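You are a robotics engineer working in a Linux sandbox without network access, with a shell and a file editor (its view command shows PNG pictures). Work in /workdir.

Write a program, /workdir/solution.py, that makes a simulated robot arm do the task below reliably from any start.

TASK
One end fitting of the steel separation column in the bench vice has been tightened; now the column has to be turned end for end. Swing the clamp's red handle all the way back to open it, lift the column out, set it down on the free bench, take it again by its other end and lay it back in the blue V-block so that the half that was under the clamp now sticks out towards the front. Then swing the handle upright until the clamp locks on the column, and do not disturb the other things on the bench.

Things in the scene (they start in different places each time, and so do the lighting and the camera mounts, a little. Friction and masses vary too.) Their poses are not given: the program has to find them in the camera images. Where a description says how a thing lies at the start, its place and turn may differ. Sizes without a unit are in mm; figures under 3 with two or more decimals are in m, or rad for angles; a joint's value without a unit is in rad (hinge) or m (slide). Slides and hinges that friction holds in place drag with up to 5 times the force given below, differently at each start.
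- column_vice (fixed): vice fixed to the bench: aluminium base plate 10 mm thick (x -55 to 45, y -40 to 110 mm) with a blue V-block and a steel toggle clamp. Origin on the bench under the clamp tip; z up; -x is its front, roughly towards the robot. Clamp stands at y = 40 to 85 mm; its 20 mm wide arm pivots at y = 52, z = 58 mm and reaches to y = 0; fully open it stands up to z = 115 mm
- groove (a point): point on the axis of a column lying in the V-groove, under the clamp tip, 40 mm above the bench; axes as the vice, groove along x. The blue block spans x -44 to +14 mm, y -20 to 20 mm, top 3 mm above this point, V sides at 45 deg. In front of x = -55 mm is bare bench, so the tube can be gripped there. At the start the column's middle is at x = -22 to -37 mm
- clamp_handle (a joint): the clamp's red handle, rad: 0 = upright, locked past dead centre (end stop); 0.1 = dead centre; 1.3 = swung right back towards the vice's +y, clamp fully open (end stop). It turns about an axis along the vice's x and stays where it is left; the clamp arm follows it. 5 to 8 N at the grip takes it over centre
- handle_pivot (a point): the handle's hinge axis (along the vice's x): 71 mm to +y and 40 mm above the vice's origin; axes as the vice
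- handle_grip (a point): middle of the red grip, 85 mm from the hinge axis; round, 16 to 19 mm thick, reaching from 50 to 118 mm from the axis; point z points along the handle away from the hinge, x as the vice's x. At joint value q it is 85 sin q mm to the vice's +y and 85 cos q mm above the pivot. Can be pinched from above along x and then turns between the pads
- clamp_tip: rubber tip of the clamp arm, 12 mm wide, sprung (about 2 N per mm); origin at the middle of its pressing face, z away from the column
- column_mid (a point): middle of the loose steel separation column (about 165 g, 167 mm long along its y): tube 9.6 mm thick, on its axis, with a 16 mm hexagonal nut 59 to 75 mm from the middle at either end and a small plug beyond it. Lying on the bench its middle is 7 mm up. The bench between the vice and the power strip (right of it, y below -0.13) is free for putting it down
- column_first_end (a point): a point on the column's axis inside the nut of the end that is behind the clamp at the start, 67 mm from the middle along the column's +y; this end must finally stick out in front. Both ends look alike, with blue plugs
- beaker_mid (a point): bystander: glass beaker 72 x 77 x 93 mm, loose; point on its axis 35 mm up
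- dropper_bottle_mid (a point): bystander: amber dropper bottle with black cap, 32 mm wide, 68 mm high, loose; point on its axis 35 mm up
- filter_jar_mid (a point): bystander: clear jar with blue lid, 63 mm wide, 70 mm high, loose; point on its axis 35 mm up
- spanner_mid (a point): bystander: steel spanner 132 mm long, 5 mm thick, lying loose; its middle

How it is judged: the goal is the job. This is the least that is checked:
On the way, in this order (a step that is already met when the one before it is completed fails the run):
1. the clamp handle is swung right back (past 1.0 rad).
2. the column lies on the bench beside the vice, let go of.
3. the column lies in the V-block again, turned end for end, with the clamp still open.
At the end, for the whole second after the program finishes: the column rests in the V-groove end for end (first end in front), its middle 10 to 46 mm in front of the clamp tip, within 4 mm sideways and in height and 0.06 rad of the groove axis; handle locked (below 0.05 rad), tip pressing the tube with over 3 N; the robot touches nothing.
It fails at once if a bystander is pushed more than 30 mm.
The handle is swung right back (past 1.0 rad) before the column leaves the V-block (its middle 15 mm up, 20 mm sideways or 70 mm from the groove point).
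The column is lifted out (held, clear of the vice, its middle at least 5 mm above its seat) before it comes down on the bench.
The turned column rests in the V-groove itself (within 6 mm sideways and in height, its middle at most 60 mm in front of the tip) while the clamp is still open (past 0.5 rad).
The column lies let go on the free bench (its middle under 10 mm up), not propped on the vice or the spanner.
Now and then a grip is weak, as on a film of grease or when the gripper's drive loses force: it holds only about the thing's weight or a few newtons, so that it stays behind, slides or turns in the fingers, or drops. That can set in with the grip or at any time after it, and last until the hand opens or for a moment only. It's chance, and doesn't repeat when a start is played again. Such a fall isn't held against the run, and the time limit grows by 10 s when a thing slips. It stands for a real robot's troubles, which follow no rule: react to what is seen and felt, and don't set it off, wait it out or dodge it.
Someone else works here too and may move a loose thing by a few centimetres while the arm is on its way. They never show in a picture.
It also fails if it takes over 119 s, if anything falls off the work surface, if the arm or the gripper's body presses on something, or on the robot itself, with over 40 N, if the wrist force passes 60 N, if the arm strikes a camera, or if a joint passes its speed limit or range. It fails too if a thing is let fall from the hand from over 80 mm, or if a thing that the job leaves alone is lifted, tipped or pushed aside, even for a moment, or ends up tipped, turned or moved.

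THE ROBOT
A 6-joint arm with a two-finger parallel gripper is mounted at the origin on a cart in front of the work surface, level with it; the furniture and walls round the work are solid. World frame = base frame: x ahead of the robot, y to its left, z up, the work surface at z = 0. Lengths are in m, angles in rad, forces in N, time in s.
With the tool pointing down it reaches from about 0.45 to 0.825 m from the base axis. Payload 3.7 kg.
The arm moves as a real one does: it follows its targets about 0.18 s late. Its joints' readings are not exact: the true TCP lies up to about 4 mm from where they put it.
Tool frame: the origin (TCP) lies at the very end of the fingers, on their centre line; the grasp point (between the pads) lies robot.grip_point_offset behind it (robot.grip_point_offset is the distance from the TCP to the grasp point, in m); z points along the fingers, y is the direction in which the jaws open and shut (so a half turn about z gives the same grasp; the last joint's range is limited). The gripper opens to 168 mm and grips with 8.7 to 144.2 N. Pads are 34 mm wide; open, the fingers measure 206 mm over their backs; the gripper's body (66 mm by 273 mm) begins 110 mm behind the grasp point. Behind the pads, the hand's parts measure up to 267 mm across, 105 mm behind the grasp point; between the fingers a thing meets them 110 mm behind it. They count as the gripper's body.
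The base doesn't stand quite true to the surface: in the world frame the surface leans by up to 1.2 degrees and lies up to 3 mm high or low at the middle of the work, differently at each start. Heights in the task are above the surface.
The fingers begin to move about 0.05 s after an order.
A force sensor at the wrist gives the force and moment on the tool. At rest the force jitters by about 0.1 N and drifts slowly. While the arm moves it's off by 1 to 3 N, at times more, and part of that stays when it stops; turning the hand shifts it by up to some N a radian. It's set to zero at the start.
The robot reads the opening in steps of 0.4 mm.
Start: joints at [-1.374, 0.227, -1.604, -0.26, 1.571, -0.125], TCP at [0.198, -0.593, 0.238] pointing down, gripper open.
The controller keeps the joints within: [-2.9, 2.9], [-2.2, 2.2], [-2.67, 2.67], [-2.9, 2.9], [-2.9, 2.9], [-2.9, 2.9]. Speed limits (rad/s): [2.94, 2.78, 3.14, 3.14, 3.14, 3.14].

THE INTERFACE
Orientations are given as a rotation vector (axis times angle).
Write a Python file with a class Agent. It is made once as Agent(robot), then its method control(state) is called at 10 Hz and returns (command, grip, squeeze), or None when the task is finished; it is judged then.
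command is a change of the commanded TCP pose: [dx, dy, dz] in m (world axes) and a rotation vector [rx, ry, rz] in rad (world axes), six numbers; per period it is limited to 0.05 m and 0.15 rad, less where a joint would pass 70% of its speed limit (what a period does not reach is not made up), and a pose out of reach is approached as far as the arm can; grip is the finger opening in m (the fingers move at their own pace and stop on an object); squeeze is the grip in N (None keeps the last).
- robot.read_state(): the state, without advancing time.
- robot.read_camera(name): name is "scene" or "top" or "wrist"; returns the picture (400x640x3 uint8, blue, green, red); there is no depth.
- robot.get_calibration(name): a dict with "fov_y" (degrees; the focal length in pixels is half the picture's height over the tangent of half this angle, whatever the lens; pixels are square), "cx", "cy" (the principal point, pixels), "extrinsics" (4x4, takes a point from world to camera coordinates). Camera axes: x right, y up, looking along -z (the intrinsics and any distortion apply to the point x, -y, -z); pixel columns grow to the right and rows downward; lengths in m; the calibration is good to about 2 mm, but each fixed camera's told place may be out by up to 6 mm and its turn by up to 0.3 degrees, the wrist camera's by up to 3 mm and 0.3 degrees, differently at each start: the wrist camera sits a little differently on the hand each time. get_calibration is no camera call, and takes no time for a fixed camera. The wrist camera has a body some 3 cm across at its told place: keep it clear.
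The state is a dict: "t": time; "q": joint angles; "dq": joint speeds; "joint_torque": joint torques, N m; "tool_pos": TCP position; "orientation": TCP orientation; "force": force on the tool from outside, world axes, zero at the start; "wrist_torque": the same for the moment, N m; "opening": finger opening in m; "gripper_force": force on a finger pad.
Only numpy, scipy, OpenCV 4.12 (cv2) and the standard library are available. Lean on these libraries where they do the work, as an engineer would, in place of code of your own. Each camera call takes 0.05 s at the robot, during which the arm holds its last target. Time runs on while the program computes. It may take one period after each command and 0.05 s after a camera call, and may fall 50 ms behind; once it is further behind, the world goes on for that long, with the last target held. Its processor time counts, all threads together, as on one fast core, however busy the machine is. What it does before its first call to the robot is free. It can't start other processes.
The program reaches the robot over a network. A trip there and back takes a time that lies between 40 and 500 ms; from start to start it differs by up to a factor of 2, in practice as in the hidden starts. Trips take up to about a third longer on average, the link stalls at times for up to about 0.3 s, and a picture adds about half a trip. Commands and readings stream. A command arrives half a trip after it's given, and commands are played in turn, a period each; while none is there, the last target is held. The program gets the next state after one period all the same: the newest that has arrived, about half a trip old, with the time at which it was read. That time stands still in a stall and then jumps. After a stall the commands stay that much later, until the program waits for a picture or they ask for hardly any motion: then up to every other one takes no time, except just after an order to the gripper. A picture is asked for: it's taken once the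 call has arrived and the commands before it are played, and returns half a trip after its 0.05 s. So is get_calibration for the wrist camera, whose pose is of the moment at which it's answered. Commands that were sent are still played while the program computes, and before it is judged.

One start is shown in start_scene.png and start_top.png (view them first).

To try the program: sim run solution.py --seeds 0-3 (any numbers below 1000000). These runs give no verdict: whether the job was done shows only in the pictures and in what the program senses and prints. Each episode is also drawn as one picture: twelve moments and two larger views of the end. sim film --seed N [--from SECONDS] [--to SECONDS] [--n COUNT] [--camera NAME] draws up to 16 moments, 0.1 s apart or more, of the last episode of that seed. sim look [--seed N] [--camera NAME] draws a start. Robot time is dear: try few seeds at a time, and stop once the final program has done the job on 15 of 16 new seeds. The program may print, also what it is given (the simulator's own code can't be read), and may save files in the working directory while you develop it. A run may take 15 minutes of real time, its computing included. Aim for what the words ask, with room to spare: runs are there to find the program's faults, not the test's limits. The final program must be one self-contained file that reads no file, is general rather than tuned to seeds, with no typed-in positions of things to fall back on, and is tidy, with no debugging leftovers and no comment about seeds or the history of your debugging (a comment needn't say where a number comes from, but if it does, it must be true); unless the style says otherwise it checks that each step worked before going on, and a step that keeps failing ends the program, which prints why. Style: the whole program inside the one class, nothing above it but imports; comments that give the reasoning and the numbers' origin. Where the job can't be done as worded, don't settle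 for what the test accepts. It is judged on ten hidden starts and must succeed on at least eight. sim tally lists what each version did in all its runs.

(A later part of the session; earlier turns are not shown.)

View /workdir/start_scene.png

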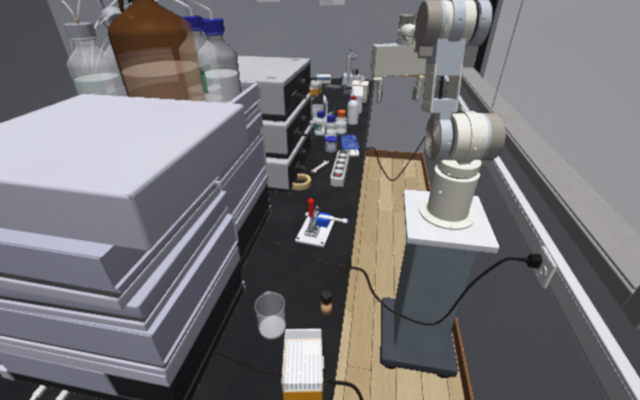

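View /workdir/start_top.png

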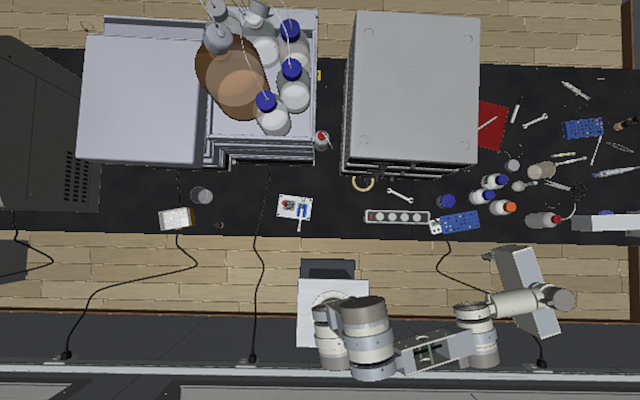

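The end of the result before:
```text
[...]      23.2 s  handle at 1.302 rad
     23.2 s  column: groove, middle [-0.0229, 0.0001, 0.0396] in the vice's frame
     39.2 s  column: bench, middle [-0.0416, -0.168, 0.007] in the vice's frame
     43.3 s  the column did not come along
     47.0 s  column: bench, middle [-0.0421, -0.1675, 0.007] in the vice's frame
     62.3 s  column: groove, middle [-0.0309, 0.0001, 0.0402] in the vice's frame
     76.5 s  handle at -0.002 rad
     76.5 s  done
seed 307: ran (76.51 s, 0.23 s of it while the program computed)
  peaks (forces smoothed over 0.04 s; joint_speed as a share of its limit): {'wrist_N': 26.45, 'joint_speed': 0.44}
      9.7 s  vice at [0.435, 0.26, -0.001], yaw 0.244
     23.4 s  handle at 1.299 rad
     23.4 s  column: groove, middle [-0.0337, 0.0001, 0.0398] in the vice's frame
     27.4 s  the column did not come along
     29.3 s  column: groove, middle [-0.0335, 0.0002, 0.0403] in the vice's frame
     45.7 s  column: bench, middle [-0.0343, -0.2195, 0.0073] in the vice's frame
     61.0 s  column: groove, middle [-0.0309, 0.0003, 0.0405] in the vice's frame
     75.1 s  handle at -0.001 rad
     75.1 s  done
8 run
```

```bash
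cd /workdir && sim run solution.py --seeds 308-315 | grep -v "drawn\|printed"
```

```bash
cd /workdir && cat solution.py
```

```text
seed 308: ran (73.06 s, 0.23 s of it while the program computed)
  peaks (forces smoothed over 0.04 s; joint_speed as a share of its limit): {'wrist_N': 24.81, 'joint_speed': 0.43}
     10.5 s  vice at [0.467, 0.242, -0.006], yaw 0.003
     24.3 s  handle at 1.308 rad
     24.3 s  column: groove, middle [-0.0334, -0.0002, 0.0395] in the vice's frame
     41.0 s  column: bench, middle [-0.0125, -0.2062, 0.0068] in the vice's frame
     57.2 s  column: groove, middle [-0.0309, 0.0002, 0.0404] in the vice's frame
     71.6 s  handle at -0.001 rad
     71.6 s  done
seed 309: ran (70.4 s, 0.22 s of it while the program computed)
  peaks (forces smoothed over 0.04 s; joint_speed as a share of its limit): {'wrist_N': 27.51, 'joint_speed': 0.43}
      9.6 s  vice at [0.473, 0.193, -0.002], yaw 0.071
     23.4 s  handle at 1.313 rad
     23.4 s  column: groove, middle [-0.0337, 0.0002, 0.0397] in the vice's frame
     39.3 s  column: bench, middle [-0.0306, -0.1823, 0.0069] in the vice's frame
     54.8 s  column: groove, middle [-0.031, 0.0003, 0.0402] in the vice's frame
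     69.0 s  handle at -0.001 rad
     69.0 s  done
seed 310: stopped at 21.26 s: the arm or the gripper's body pressed on something with over 40 N (gripper body/arm wrist3 on interface_box_c0) (21.26 s, 0.22 s of it while the program computed)
  peaks (forces smoothed over 0.04 s; joint_speed as a share of its limit): {'wrist_N': 43.72, 'joint_speed': 0.42}
     10.6 s  vice at [0.475, 0.301, -0.009], yaw 0.110
seed 311: ran (78.3 s, 0.21 s of it while the program computed)
  peaks (forces smoothed over 0.04 s; joint_speed as a share of its limit): {'wrist_N': 24.02, 'joint_speed': 0.43}
     10.1 s  vice at [0.45, 0.268, -0.005], yaw 0.121
     23.8 s  handle at 1.299 rad
     23.8 s  column: groove, middle [-0.0351, 0.0001, 0.0401] in the vice's frame
     28.9 s  the column did not come along
     30.9 s  column: groove, middle [-0.036, 0.0003, 0.0407] in the vice's frame
     46.8 s  column: bench, middle [-0.0232, -0.2225, 0.007] in the vice's frame
     62.5 s  column: groove, middle [-0.0308, 0.0003, 0.0405] in the vice's frame
     76.9 s  handle at 0.000 rad
     76.9 s  done
seed 312: ran (71.49 s, 0.23 s of it while the program computed)
  peaks (forces smoothed over 0.04 s; joint_speed as a share of its limit): {'wrist_N': 24.33, 'joint_speed': 0.49}
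      9.8 s  vice at [0.476, 0.163, -0.006], yaw -0.285
     23.7 s  handle at 1.307 rad
     23.7 s  column: groove, middle [-0.0289, 0.0, 0.0394] in the vice's frame
     39.4 s  column: bench, middle [0.0283, -0.1712, 0.0066] in the vice's frame
     55.6 s  column: groove, middle [-0.031, 0.0003, 0.0401] in the vice's frame
     70.1 s  handle at -0.000 rad
     70.1 s  done
seed 313: ran (71.79 s, 0.23 s of it while the program computed)
  peaks (forces smoothed over 0.04 s; joint_speed as a share of its limit): {'wrist_N': 22.73, 'joint_speed': 0.44}
     10.4 s  vice at [0.437, 0.274, -0.008], yaw -0.013
     24.1 s  handle at 1.304 rad
     24.1 s  column: groove, middle [-0.0359, -0.0, 0.0391] in the vice's frame
     40.2 s  column: bench, middle [0.0214, -0.2236, 0.007] in the vice's frame
     56.2 s  column: groove, middle [-0.031, 0.0002, 0.0397] in the vice's frame
     70.3 s  handle at 0.000 rad
     70.3 s  done
seed 314: stopped at 32.77 s: the force at the wrist passed 60 N (32.77 s, 0.24 s of it while the program computed)
  peaks (forces smoothed over 0.04 s; joint_speed as a share of its limit): {'wrist_N': 61.03, 'joint_speed': 0.42}
     10.7 s  vice at [0.476, 0.238, -0.005], yaw 0.042
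     24.6 s  handle at 1.306 rad
     24.6 s  column: groove, middle [-0.0352, -0.0, 0.0399] in the vice's frame
seed 315: ran (70.78 s, 0.22 s of it while the program computed)
  peaks (forces smoothed over 0.04 s; joint_speed as a share of its limit): {'wrist_N': 26.31, 'joint_speed': 0.47}
      9.8 s  vice at [0.487, 0.284, -0.0], yaw -0.064
     23.5 s  handle at 1.312 rad
     23.5 s  column: groove, middle [-0.0341, 0.0002, 0.0395] in the vice's frame
     39.4 s  column: bench, middle [-0.0168, -0.2357, 0.0062] in the vice's frame
     55.1 s  column: groove, middle [-0.0311, 0.0003, 0.0399] in the vice's frame
     69.4 s  handle at -0.001 rad
     69.4 s  done
8 run
```

```text
import itertools
from types import SimpleNamespace

import cv2
import numpy as np
from scipy.optimize import least_squares
from scipy.spatial.transform import Rotation, Slerp


class Agent:
    """Turns the separation column end for end in its vice.

    The job is a generator that yields one command a period. Poses are 4x4 matrices, lengths
    in m. The top camera only finds the vice; all else is measured with the wrist camera, whose
    mount is calibrated on the fingers. The arm is stiff (60 N/mm measured against the bench)
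    and its readings come late, so whatever may touch something rigid is held lightly: the
    fingers then give way before the wrist force is anywhere near its limit.
    """

    PERIOD = 0.1

    # The vice in its own frame and the column, from the task's description.
    PLATE = np.array([[-0.055, -0.04], [0.045, -0.04], [0.045, 0.11], [-0.055, 0.11]])
    PLATE_TOP = 0.01
    SOLIDS = np.array([[-0.055, 0.045, -0.04, 0.11, 0.010],     # x, x, y, y, top: plate,
                       [-0.044, 0.014, -0.02, 0.02, 0.043],     # V-block,
                       [-0.020, 0.020, 0.030, 0.19, 0.115]])    # open clamp and handle, generously
    BLOCK_FRONT = -0.044
    GROOVE_Z = 0.04
    PIVOT = np.array([0.0, 0.071, 0.04])
    HANDLE_BALL = 0.1085    # centre of the grip's round end: 118 mm less half of 19 mm
    HANDLE_SHAFT = 0.068    # the nearest to the hinge that the pads are wholly on the grip
    HANDLE_STOP = 1.3
    LYING_Z = 0.007
    NUT_START = 0.059
    FREE_BENCH_END = -0.13

    # A plug's blob lies PLUG from the column's middle; seen over its nut, whose shoulder hides
    # the inner part, it seems further out by PLUG_SHIFT (half the nut's radius) times the tangent
    # of the viewing angle. PLUG is set so that a column in the groove is measured 40 mm up.
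    PLUG = 0.0793
    PLUG_SHIFT = 0.0037

    # The hand. Pad and finger sizes are the task's.
    PAD = 0.017
    FINGER = 0.019
    CAMERA_BODY = 0.02
    LOOK_OPENING = 0.06     # both plugs show between the fingers
    TUBE_OPENING = 0.028    # 6 mm to spare on either side of a nut ...
    HANDLE_OPENING = 0.032  # ... and of the handle
    CARRY_SQUEEZE = 30.0
    LIGHT_SQUEEZE = 9.0     # about the gripper's least, and still holds the column level

    # The column is held GRIP_OFFSET from its middle and GRIP_DEPTH above the TCP. The fingertips
    # were found to meet the bench with the TCP as much as 1.5 mm up, so that leaves them 2.5 mm.
    # With the middle at SEAT_X (10 to 46 mm in front of the tip is allowed) the pads clear the
    # block by 4 mm.
    GRIP_OFFSET = 0.034
    GRIP_DEPTH = 0.003
    SEAT_X = -0.031
    LIFT = 0.017            # the nuts pass 6 mm above the block

    # A slipping column is let go this much short of its rest: should it fall out first, the
    # fingers snap shut, and lower down they would strike it before the reading tells.
    SLIP_GAP = 0.01

    # ------------------------------------------------------------------ interface

    def __init__(self, robot):
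        self.robot = robot
        self.state = robot.read_state()
        self.cmd = self.hand()
        self.grip, self.squeeze = self.LOOK_OPENING, self.LIGHT_SQUEEZE
        self.told_mount = self.told_focal = None            # the wrist camera as told ...
        self.mount = self.focal = self.centre = None        # ... and as calibrated
        self.vice = None        # its frame
        self.column = None      # its frame: origin at the middle, x towards the first end
        self.handle = None      # its angle when last seen
        self.lean = None        # how the hand leans when on the handle
        self.view = None        # the latest picture of the column lying free
        self.steps = self.job()

    def control(self, state):
        self.state = state
        try:
            return next(self.steps), self.grip, self.squeeze
        except StopIteration:
            self.say("done")
        except RuntimeError as reason:
            self.say(f"giving up: {reason}")
        return None

    def say(self, text):
        print(f"{self.state['t']:5.1f} s  {text}")

    # ------------------------------------------------------------------ the job

    def job(self):
        yield from self.survey()
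        yield from self.open_clamp()
        yield from self.turn_column()
        yield from self.lock_clamp()

    def survey(self):
        """Finds the vice, then fits it and the camera from three views at different ranges."""
        top = self.pinhole(self.robot.get_calibration("top"), self.robot.read_camera("top"))
        self.vice = self.search_plate(top, (0.33, 0.66), (self.FREE_BENCH_END, 0.55), 0.004)
        told = self.pinhole(self.robot.get_calibration("wrist"), None)
        self.told_mount, self.told_focal = np.linalg.inv(self.cmd) @ told.camera, told.focal
        self.mount, self.focal, self.centre = self.told_mount, told.focal, told.centre

        # Swing round over the front of the bench, well above the things on it.
        y = self.vice[1, 3] - 0.15
        yield from self.travel(self.down([0.395, -0.22, 0.18], -0.5),
                               self.down([0.43, y, 0.16], 0.0), speed=0.35)
        views = [(yield from self.look(settle=8))]
        x, y = self.vice[:2, 3]
        self.vice = self.search_plate(views[0], (x - 0.11, x + 0.11), (y - 0.11, y + 0.17), 0.002)
        for _ in range(2):
            yield from self.travel(self.over_groove(0.05), self.over_groove(0.0))
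            views.append((yield from self.look(settle=7)))
            yield from self.travel(self.over_groove(0.06), self.over_vice())
            views.append((yield from self.look(settle=7)))
            # Commands are changes, and the pose they started from was read with the arm sagging.
            self.cmd = views[-1].hand
            if self.fit_vice(views):
                break
        else:
            raise RuntimeError("the vice's outline does not match its pictures")
        self.column = self.vice @ self.pose([self.SEAT_X, 0, self.GROOVE_Z])
        self.handle = self.handle_angle(views[-1])
        self.lean = self.choose_lean()
        self.say(f"vice at {self.vice[:3, 3].round(3).tolist()}, yaw {self.yaw(self.vice):.3f}")

    def open_clamp(self):
        for attempt in range(4):
            yield from self.swing_handle(unlock=True, attempt=attempt)
            yield from self.travel(self.over_vice(), self.over_groove(0.05), self.over_groove(0.0))
            self.view = yield from self.look()
            self.handle = self.handle_angle(self.view)
            self.say(f"handle at {self.handle:.3f} rad")
            if self.handle > self.HANDLE_STOP - 0.08:
                return
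            yield from self.travel(self.over_groove(0.06), self.over_vice())
        raise RuntimeError("the handle does not swing back")

    def turn_column(self):
        """Looks where the column is and makes the move that follows from that, until it is
        seated the other way round. A slip just leads to one more round."""
        rested = False
        for _ in range(9):
            yield from self.locate_column()
            place = self.whereabouts()
            local = self.column_in_vice()
            self.say(f"column: {place}, middle {local[:3, 3].round(4).tolist()} in the vice's frame")
            rested = rested or place == "bench"
            if rested and self.seated():
                return
            if place == "groove":       # which fixes all but its place along the axis
                sense = np.sign(local[0, 0])
                self.column = self.vice @ self.pose([local[0, 3], 0, self.GROOVE_Z], np.diag([sense, sense, 1]))
            # Only a hold on the first half, on the bench, can lay it in the block turned.
            grasp = self.plan_grasp((-1,), (self.GRIP_OFFSET,)) if place == "bench" else None
            direct = grasp is not None
            grasp = grasp or self.any_grasp(place)
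            if (yield from self.pick(grasp)):
                yield from (self.lay_in_block(grasp) if direct else self.lay_on_bench(grasp))
        raise RuntimeError("the column keeps slipping or will not stay in the groove")

    def lock_clamp(self):
        yield from self.travel(self.over_groove(0.06), self.over_vice())
        for attempt in range(4):
            yield from self.swing_handle(unlock=False, attempt=attempt)
            yield from self.travel(self.over_vice())
            view = yield from self.look()
            self.handle = self.handle_angle(view)
            self.say(f"handle at {self.handle:.3f} rad")
            if self.handle < 0.035:
                if not (self.measure_column([view]) and self.seated(slack=0.003)):
                    raise RuntimeError("the clamp is locked but the column is not seen in its seat")
                return
        raise RuntimeError("the clamp does not lock")

    # ------------------------------------------------------------------ the handle

    def handle_pose(self, angle, radius, lean, back=0.0):
        """The hand pinching the handle `radius` from its hinge, drawn back along the fingers
        by `back`.

        With no lean the jaws shut along the vice's x. To keep the long gripper body off the
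        instruments the hand is rolled about the handle's own axis, which leaves the handle flat
        between the pads, and tilted about the jaws' axis, about which the handle turns anyway.
        """
        upright_roll, open_roll, side = lean
        roll = np.interp(angle, [0, self.swap_angle(side)], [upright_roll, open_roll])
        s, c = np.sin(angle), np.cos(angle)
        y = self.vice[:3, :3] @ [np.cos(roll), -np.sin(roll) * c, np.sin(roll) * s]
        z = np.array([np.tan(roll), np.tan(side), -1.0])
        z = self.unit(z - y * (y @ z))
        grip = self.apply(self.vice, self.PIVOT + radius * np.array([0, s, c]))
        return self.pose(grip + z * (self.robot.grip_point_offset - back),
                         np.column_stack([np.cross(y, z), y, z]))

    @staticmethod
    def swap_angle(side):
        """Where the pinch changes between the handle's round end and its shaft. Up to 0.9 rad
        fingertips at the end stay above the 93 mm beaker; and the shaft must cross the pads at
        about that angle to lie on both their ridges, which a tilted hand has sooner."""
        return 0.9 - 0.8 * side

    def choose_lean(self):
        """The least lean that keeps the hand 16 mm off the instruments over the whole swing,
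        since leaning brings the body's other end down towards the bystanders."""
        def merit(lean, parts):
            swap = self.swap_angle(lean[2])
            pinches = [(part * swap, self.HANDLE_BALL) for part in parts]
            pinches += [(swap, self.HANDLE_SHAFT), (self.HANDLE_STOP + 0.05, self.HANDLE_SHAFT)]
            room = min(self.clearance(self.handle_pose(*pinch, lean), self.HANDLE_OPENING)
                       for pinch in pinches)
            return min(room, 0.016) - 0.015 * (lean[1] + 0.4 * lean[2]) - 0.003 * lean[0]

        whole_swing = (0.0, 0.33, 0.67, 1.0)
        leans = []
        for side in (0.0, 0.2, 0.4):
            lean = max(((roll, roll, side) for roll in np.arange(0, 0.7, 0.05)),
                       key=lambda lean: merit(lean, (1.0,)))
            leans.append(max(((roll, *lean[1:]) for roll in np.arange(0, 0.95, 0.05)),
                             key=lambda lean: merit(lean, whole_swing)))
        return max(leans, key=lambda lean: merit(lean, whole_swing))

    def above_handle(self, angle, radius):
        """Two poses leading away from a pinch: off the handle, then above all of the vice."""
        clear = self.handle_pose(angle, radius, self.lean, back=0.045)
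        return clear, self.raised(clear, max(0.0, self.over_vice()[2, 3] + 0.01 - clear[2, 3]))

    def swing_handle(self, unlock, attempt):
        """Swings the handle to an end stop and draws back.

        Near upright the pads' V-grooves catch on the handle's round end wherever it is pinched,
        so that end is what is held and led. Further back it comes down among the bystanders, and
        the shaft is held instead. Along the swing the arm gives about 1 mm for 3 N, so the goal
        lies 3 mm beyond the stop. Each new attempt grips and pushes a little harder.
        """
        angle = np.clip(self.handle, 0.0, self.HANDLE_STOP)
        swap, beyond = self.swap_angle(self.lean[2]), 0.003 + 0.001 * attempt
        if unlock:
            legs = [(self.HANDLE_BALL, swap), (self.HANDLE_SHAFT, self.HANDLE_STOP + beyond / self.HANDLE_SHAFT)]
            legs = legs[1:] if angle > swap - 0.05 else legs
        else:
            legs = [(self.HANDLE_SHAFT, swap), (self.HANDLE_BALL, -beyond / self.HANDLE_BALL)]
            legs = legs[1:] if angle < swap + 0.05 else legs
        self.grip, self.squeeze = self.HANDLE_OPENING, 14.0 + 2.0 * attempt
        route = self.above_handle(angle, legs[0][0])[::-1]
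        for radius, goal in legs:
            yield from self.travel(*route, self.handle_pose(angle, radius, self.lean))
            route = ()
            angle = yield from self.lead_handle(angle, goal, radius)
            if angle != goal:
                self.say("the handle has slipped out or jams")
                break
        yield from self.travel(*self.above_handle(angle, radius))
        self.grip = self.LOOK_OPENING

    def lead_handle(self, start, goal, radius):
        """Pinches, follows the arc and lets go. Returns the angle that the hand has got to."""
        yield from self.wait(2)
        self.grip = 0.0
        yield from self.wait(3)
        angle = start
        while angle != goal and self.state["opening"] > 0.008 and np.linalg.norm(self.state["force"]) < 40:
            # 0.5 rad/s at most, starting gently and creeping up to the goal.
            rate = min(0.05, 0.015 + 0.5 * abs(angle - start), 0.008 + 0.3 * abs(goal - angle))
            angle = goal if abs(goal - angle) <= rate else angle + rate * np.sign(goal - angle)
            yield self.step(self.handle_pose(angle, radius, self.lean))
        yield from self.wait(4 if angle == goal else 0)
        self.grip = self.HANDLE_OPENING
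        yield from self.wait(2)
        return angle

    # ------------------------------------------------------------------ the column

    def column_in_vice(self):
        return np.linalg.inv(self.vice) @ self.column

    def whereabouts(self):
        local = self.column_in_vice()
        axis = self.apply(local, np.outer(np.linspace(-0.083, 0.083, 15), [1, 0, 0]))
        if np.abs(axis[:, 1]).max() < 0.005 and abs(local[2, 3] - self.GROOVE_Z) < 0.005:
            return "groove"
        if self.vice_height(axis, 0.005).max() == 0 and local[2, 3] < self.LYING_Z + 0.009:
            return "bench"
        return "astray"

    def seated(self, slack=0.0):
        """In the groove, first end in front, 4 mm (less `slack`) inside the range allowed."""
        local = self.column_in_vice()
< truncated lines 297-689 >
...t red nearby. A smear on the lens
        spreads a faint halo, so what is wider than the grip is taken off, and only blobs with
        some strong red in them count."""
        blue, green, red = cv2.split(cv2.GaussianBlur(view.image, (3, 3), 0.7).astype(np.float32))
        chroma = np.maximum(red - np.maximum(green, blue), 0)
        pure = np.abs(green - blue) < 0.4 * chroma
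        chroma = cv2.morphologyEx(chroma, cv2.MORPH_TOPHAT, np.ones((61, 61)))
        mask = pure & (chroma > 22) & (chroma > 0.5 * cv2.dilate(chroma, np.ones((5, 5))))
        _, labels = cv2.connectedComponents(mask.astype(np.uint8), connectivity=4)
        return np.isin(labels, np.unique(labels[mask & (chroma > 70)])).astype(np.uint8)

    def red_centre(self, view):
        """The centre of the red blob that is the upright handle."""
        _, _, stats, centres = cv2.connectedComponentsWithStats(self.red(view))
        expected = self.handle_outline(view, 0.0).mean(axis=0)
        blobs = [centre for centre, area in zip(centres[1:], stats[1:, 4])
                 if area > 200 and np.linalg.norm(centre - expected) < 25]
        if not blobs:
            raise RuntimeError("the handle is not upright on the vice")
        return blobs[0]

    def handle_outline(self, view, angle):
        """The red grip's outline in a picture. Its profile was measured in wrist pictures."""
        along = np.array([0.051, 0.055, 0.098, 0.106, 0.113, 0.118, 0.1205])[:, None]
        radii = np.array([0.007, 0.0085, 0.009, 0.0095, 0.0083, 0.0055, 0.001])[:, None]
        ring = np.linspace(0, 2 * np.pi, 16, endpoint=False)
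        grip = np.dstack([radii * np.cos(ring), radii * np.sin(ring), along + 0 * ring]).reshape(-1, 3)
        handle = self.vice @ self.pose(self.PIVOT, Rotation.from_euler("x", -angle).as_matrix())
        pixels = self.project(view, self.apply(handle, grip))
        return pixels[cv2.convexHull(pixels.astype(np.float32), returnPoints=False).ravel()]

    @staticmethod
    def centroid(polygon):
        following = np.roll(polygon, -1, axis=0)
        areas = polygon[:, 0] * following[:, 1] - polygon[:, 1] * following[:, 0]
        return areas @ (polygon + following) / (3 * areas.sum())

    def handle_angle(self, view):
        """The angle at which the grip's outline best matches the picture's red."""
        mask = self.red(view)

        def overlap(angle):
            outline = np.round(self.handle_outline(view, angle) * 16).astype(np.int32)
            shape = cv2.fillConvexPoly(np.zeros_like(mask), outline, 1, shift=4)
            return cv2.countNonZero(shape & mask) / max(1, cv2.countNonZero(shape | mask))

        angle = max(np.arange(-0.05, 1.4, 0.05), key=overlap)
        angles = angle + np.arange(-0.06, 0.061, 0.005)
        scores = np.array([overlap(a) for a in angles])
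        if scores.max() < 0.35:
            raise RuntimeError("the handle is not to be seen")
        return float(np.average(angles, weights=np.clip(scores / scores.max() - 0.97, 0, None)))

    def plugs(self, view):
        """Centres of small violet-blue blobs. The V-block's blue is greener: (G-R)/(B-R) is
        0.3 to 0.4 there and 0.2 at most on a plug, whatever grey it is blurred with."""
        blue, green, red = cv2.split(cv2.GaussianBlur(view.image, (3, 3), 0.7).astype(np.float32))
        chroma = blue - np.maximum(green, red)
        block = ((chroma > 35) & (green - red > 0.27 * (blue - red))).astype(np.uint8)
        block = cv2.dilate(cv2.erode(block, np.ones((4, 4))), np.ones((7, 7)))
        # Take off what is wider than a plug: the light's tint, and halos from smears on the lens.
        chroma = cv2.morphologyEx(np.maximum(chroma, 0), cv2.MORPH_TOPHAT, np.ones((25, 25)))
        mask = ((chroma > 20) & (block == 0)).astype(np.uint8)
        count, labels, stats, _ = cv2.connectedComponentsWithStats(mask)
        found = []
        for label in range(1, count):
            left, top, width, height, area = stats[label]
            whole = top > 0 and left > 0 and left + width < labels.shape[1]
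            if whole and area >= 12 and max(width, height) < 26:
                box = np.s_[top:top + height, left:left + width]
                weights = (chroma[box] - 15) * (labels[box] == label)
                if weights.max() > 20:
                    moments = cv2.moments(weights)
                    found.append(np.array([left + moments["m10"] / moments["m00"],
                                           top + moments["m01"] / moments["m00"]]))
        return found

    def plug_pair(self, view):
        """The pixels of the column's two plugs, the first end's first: two blobs about a
        column's length apart with bright metal between. The ends look alike, so the first is
        the one nearer to the direction in which it was last known to point."""
        grey = view.image.min(axis=2)
        pairs = []
        for a, b in itertools.combinations(self.plugs(view), 2):
            ends = np.array([self.at_height(view, p, self.vice[2, 3] + 0.02) for p in (a, b)])
            span = ends[0] - ends[1]
            columns, rows = np.linspace(a, b, 24)[2:-2].round().astype(int).T
            metal = np.mean(grey[rows, columns] > 100)
            if (0.125 < np.linalg.norm(span) < 0.19 and metal > 0.55
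                    and np.linalg.norm(ends.mean(axis=0) - self.column[:3, 3]) < 0.25):
                pairs.append((metal, (a, b) if span @ self.column[:3, 0] > 0 else (b, a)))
        return np.array(max(pairs, key=lambda pair: pair[0])[1]) if pairs else None

    def measure_column(self, views):
        """Fits the column's pose to its plugs. One view gives its range from its length but
        has to take it as level; two views give its slope too. Returns whether it was seen."""
        pairs = [self.plug_pair(view) for view in views]
        if any(pair is None for pair in pairs):
            return False

        def frame(p):
            return self.vice @ self.pose(p[:3], Rotation.from_euler("ZY", p[3:]).as_matrix())

        def residuals(p):
            column, misfits = frame(p), [[p[4] * (1000 if len(views) == 1 else 3)]]
            for view, pair in zip(views, pairs):
                eye = self.apply(np.linalg.inv(column), view.camera[:3, 3])
                signs = np.array([1, -1])
                slant = np.maximum(0, self.PLUG - signs * eye[0]) / np.hypot(*eye[1:])
                ends = np.outer(signs * (self.PLUG + self.PLUG_SHIFT * slant), [1, 0, 0])
                misfits.append((self.project(view, self.apply(column, ends)) - pair).ravel())
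            return np.concatenate(misfits)

        ends = self.apply(np.linalg.inv(self.vice), np.array(
            [self.at_height(views[0], p, self.vice[2, 3] + 0.02) for p in pairs[0]]))
        span = ends[0] - ends[1]
        fit = least_squares(residuals, [*ends.mean(axis=0), np.arctan2(span[1], span[0]), 0.0],
                            x_scale=[0.01, 0.01, 0.01, 0.1, 0.1])
        if np.abs(fit.fun).max() > 2.5 or not -0.004 < fit.x[2] < 0.07:
            return False
        self.column = frame(fit.x)
        return True

    # ------------------------------------------------------------------ workspace

    def over_groove(self, extra):
        """Above the tube's front part, fingertips 30 mm higher than for gripping it."""
        seat = self.vice @ self.pose([self.SEAT_X, 0, self.GROOVE_Z + 0.03 + extra])
        return self.grasp_pose(seat, 1, self.GRIP_OFFSET)

    def over_vice(self):
        """The camera above the handle's hinge, the fingertips 25 mm higher than its end."""
        return self.off_window(self.vice @ self.down(
            [-self.mount[0, 3], self.PIVOT[1] + self.mount[1, 3], 0.185], 0.0))

    def vice_height(self, points, margin):
        """The height of the vice under these points of its frame; 0 beside it."""
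        x0, x1, y0, y1, top = self.SOLIDS.T
        x, y = points[:, :1], points[:, 1:2]
        return (top * ((x > x0 - margin) & (x < x1 + margin)
                       & (y > y0 - margin) & (y < y1 + margin))).max(axis=1)

    def clearance(self, hand, opening):
        """How far fingers, gripper body and camera stay from the instruments behind the work.
        These are fixed furniture; their fronts were triangulated from wrist pictures."""
        width = opening / 2 + self.FINGER
        boxes = (((-self.PAD, self.PAD), (-width, width), (0.0, -0.116)),
                 ((-0.033, 0.033), np.linspace(-0.137, 0.137, 12), (-0.121, -0.2)),
                 [(c - self.CAMERA_BODY, c + self.CAMERA_BODY) for c in self.mount[:3, 3]])
        x, y, _ = self.apply(hand, np.array([p for box in boxes for p in itertools.product(*box)])).T
        gaps = [0.657 - x]
        # Blocks that stand further out, by their distances in x and y: left, right, its knobs.
        for dx, dy in ((0.613 - x, 0.471 - y), (0.612 - x, y + 0.012), (0.563 - x, y + 0.115)):
            gaps.append(np.where((dx > 0) & (dy > 0), np.hypot(dx, dy), np.maximum(dx, dy)))
        return np.min(gaps)

    def arm(self, hand):
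        """The angles of base, shoulder (from upright) and elbow (from straight) for a hand pose.
        The lengths were fitted to the robot's own readings of joints and TCP."""
        upper, fore, wrist_link, tool, offset, shoulder_z = 0.3346, 0.3257, 0.2302, 0.3134, 0.078, 0.3096
        wrist = hand[:3, 3] - tool * hand[:3, 2]
        base = np.arctan2(wrist[1], wrist[0]) - np.arcsin(offset / np.hypot(*wrist[:2]))
        out = np.array([np.cos(base), np.sin(base), 0.0])
        link = self.unit(np.array([-hand[2, 2], hand[:3, 2] @ out]))
        r, z = np.array([wrist @ out, wrist[2] - shoulder_z]) - wrist_link * link
        elbow = np.arccos(np.clip((r * r + z * z - upper ** 2 - fore ** 2) / (2 * upper * fore), -1, 1))
        return base, np.arctan2(r, z) - np.arctan2(fore * np.sin(elbow), upper + fore * np.cos(elbow)), elbow

    def reachable(self, hand):
        """This pose, tilted towards the robot as far as it takes to keep the elbow 0.06 rad
        from its limit."""
        tilt = Rotation.from_rotvec(0.005 * self.unit(np.array([-hand[1, 3], hand[0, 3], 0.0]))).as_matrix()
        while self.arm(hand)[2] > 2.61:
            hand = self.pose(hand[:3, 3], tilt @ hand[:3, :3])
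        return hand

    def elbow_room(self, hand):
        """How far the elbow is from the window behind the robot. Its housing, which stands out
        about 0.15 m to the left, touched with the base at 0.22 and the shoulder at -0.41 rad."""
        base, shoulder, _ = self.arm(hand)
        return 0.163 + 0.3346 * np.sin(shoulder) * np.cos(base) - 0.15 * max(0.0, np.sin(base))

    def off_instruments(self, hand):
        """This pose, drawn back until the hand has 40 mm of room, as far as the elbow allows."""
        hand = hand.copy()
        while self.clearance(hand, self.grip) < min(0.04, self.elbow_room(hand)) and self.arm(hand)[2] < 2.58:
            hand[0, 3] -= 0.003
        return hand

    def off_window(self, hand):
        """This pose, moved away from the robot until the elbow has 30 mm of room."""
        hand = hand.copy()
        while self.elbow_room(hand) < 0.03:
            hand[0, 3] += 0.002
        return hand

    def wrist_angle(self, hand):
        """The last joint's angle for a hand pointing about downwards."""
        return (self.arm(hand)[0] - self.yaw(hand) + np.pi) % (2 * np.pi) - np.pi

    def turn(self, start, end):
        """The change of yaw between two poses, the way round that the last joint's range allows."""
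        direct = self.yaw(end) - self.yaw(start)
        by_joint = self.wrist_angle(start) - self.wrist_angle(end)
        return direct + 2 * np.pi * np.round((by_joint - direct) / (2 * np.pi))

    # ------------------------------------------------------------------ motion

    def hand(self):
        return self.pose(self.state["tool_pos"], Rotation.from_rotvec(self.state["orientation"]).as_matrix())

    def step(self, target):
        command = np.concatenate([target[:3, 3] - self.cmd[:3, 3], Rotation.from_matrix(
            target[:3, :3] @ self.cmd[:3, :3].T).as_rotvec()])
        self.cmd = target
        return command

    def wait(self, periods):
        for _ in range(periods):
            yield np.zeros(6)

    def travel(self, *poses, speed=0.2, spin=1.35):
        """Passes through the poses, rounding the corners by up to 2 cm. The path is averaged
        over 0.6 s, the period at which the arm rings, so that it arrives without overshoot."""
        keys = [self.cmd]
        for pose in poses:
            keys += [*self.turning_poses(keys[-1], pose), pose]
        keys = np.array(keys)
        places, turns = keys[:, :3, 3], Rotation.from_matrix(keys[:, :3, :3])
        spans = np.maximum(np.linalg.norm(np.diff(places, axis=0), axis=1) / speed,
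                           (turns[1:] * turns[:-1].inv()).magnitude() / spin)
        times = np.concatenate([[0], np.cumsum(spans + 1e-4)])
        weights = np.array([1, 2, 2, 2, 2, 2, 1]) / 12
        ticks = np.linspace(0, times[-1], int(np.ceil(times[-1] / self.PERIOD)) + 1)
        ticks = np.pad(ticks, (5, 6), "edge")
        path = np.column_stack([np.interp(ticks, times, axis) for axis in places.T])
        attitudes = Slerp(times, turns)(ticks)
        for i in range(len(ticks) - 6):
            yield self.step(self.pose(weights @ path[i:i + 7], attitudes[i:i + 7].mean(weights).as_matrix()))

    def turning_poses(self, start, end):
        """Poses every 0.3 rad of yaw between two others, each drawn back towards the robot as
        far as it takes for the ends of the gripper's body to swing past the instruments."""
        turn = self.turn(start, end)
        first, last = Rotation.from_matrix([start[:3, :3], end[:3, :3]])
        tilt = (Rotation.from_euler("z", -turn) * last * first.inv()).as_rotvec()
        poses = []
        for part in np.linspace(0, 1, int(abs(turn) / 0.3) + 2)[1:-1]:
            attitude = Rotation.from_euler("z", part * turn) * Rotation.from_rotvec(part * tilt) * first
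            pose = self.pose(start[:3, 3] + part * (end[:3, 3] - start[:3, 3]), attitude.as_matrix())
            poses.append(self.off_instruments(pose))
        return poses

    # ------------------------------------------------------------------ geometry

    @staticmethod
    def pose(place, turn=np.eye(3)):
        matrix = np.eye(4)
        matrix[:3, :3], matrix[:3, 3] = turn, place
        return matrix

    def down(self, place, yaw):
        return self.pose(place, Rotation.from_euler("xz", [np.pi, yaw]).as_matrix())

    def raised(self, pose, height):
        return self.pose(pose[:3, 3] + [0, 0, height], pose[:3, :3])

    @staticmethod
    def apply(pose, points):
        return points @ pose[:3, :3].T + pose[:3, 3]

    @staticmethod
    def unit(vectors):
        return vectors / np.linalg.norm(vectors, axis=-1, keepdims=True)

    @staticmethod
    def yaw(pose):
        return np.arctan2(pose[1, 0], pose[0, 0])
```

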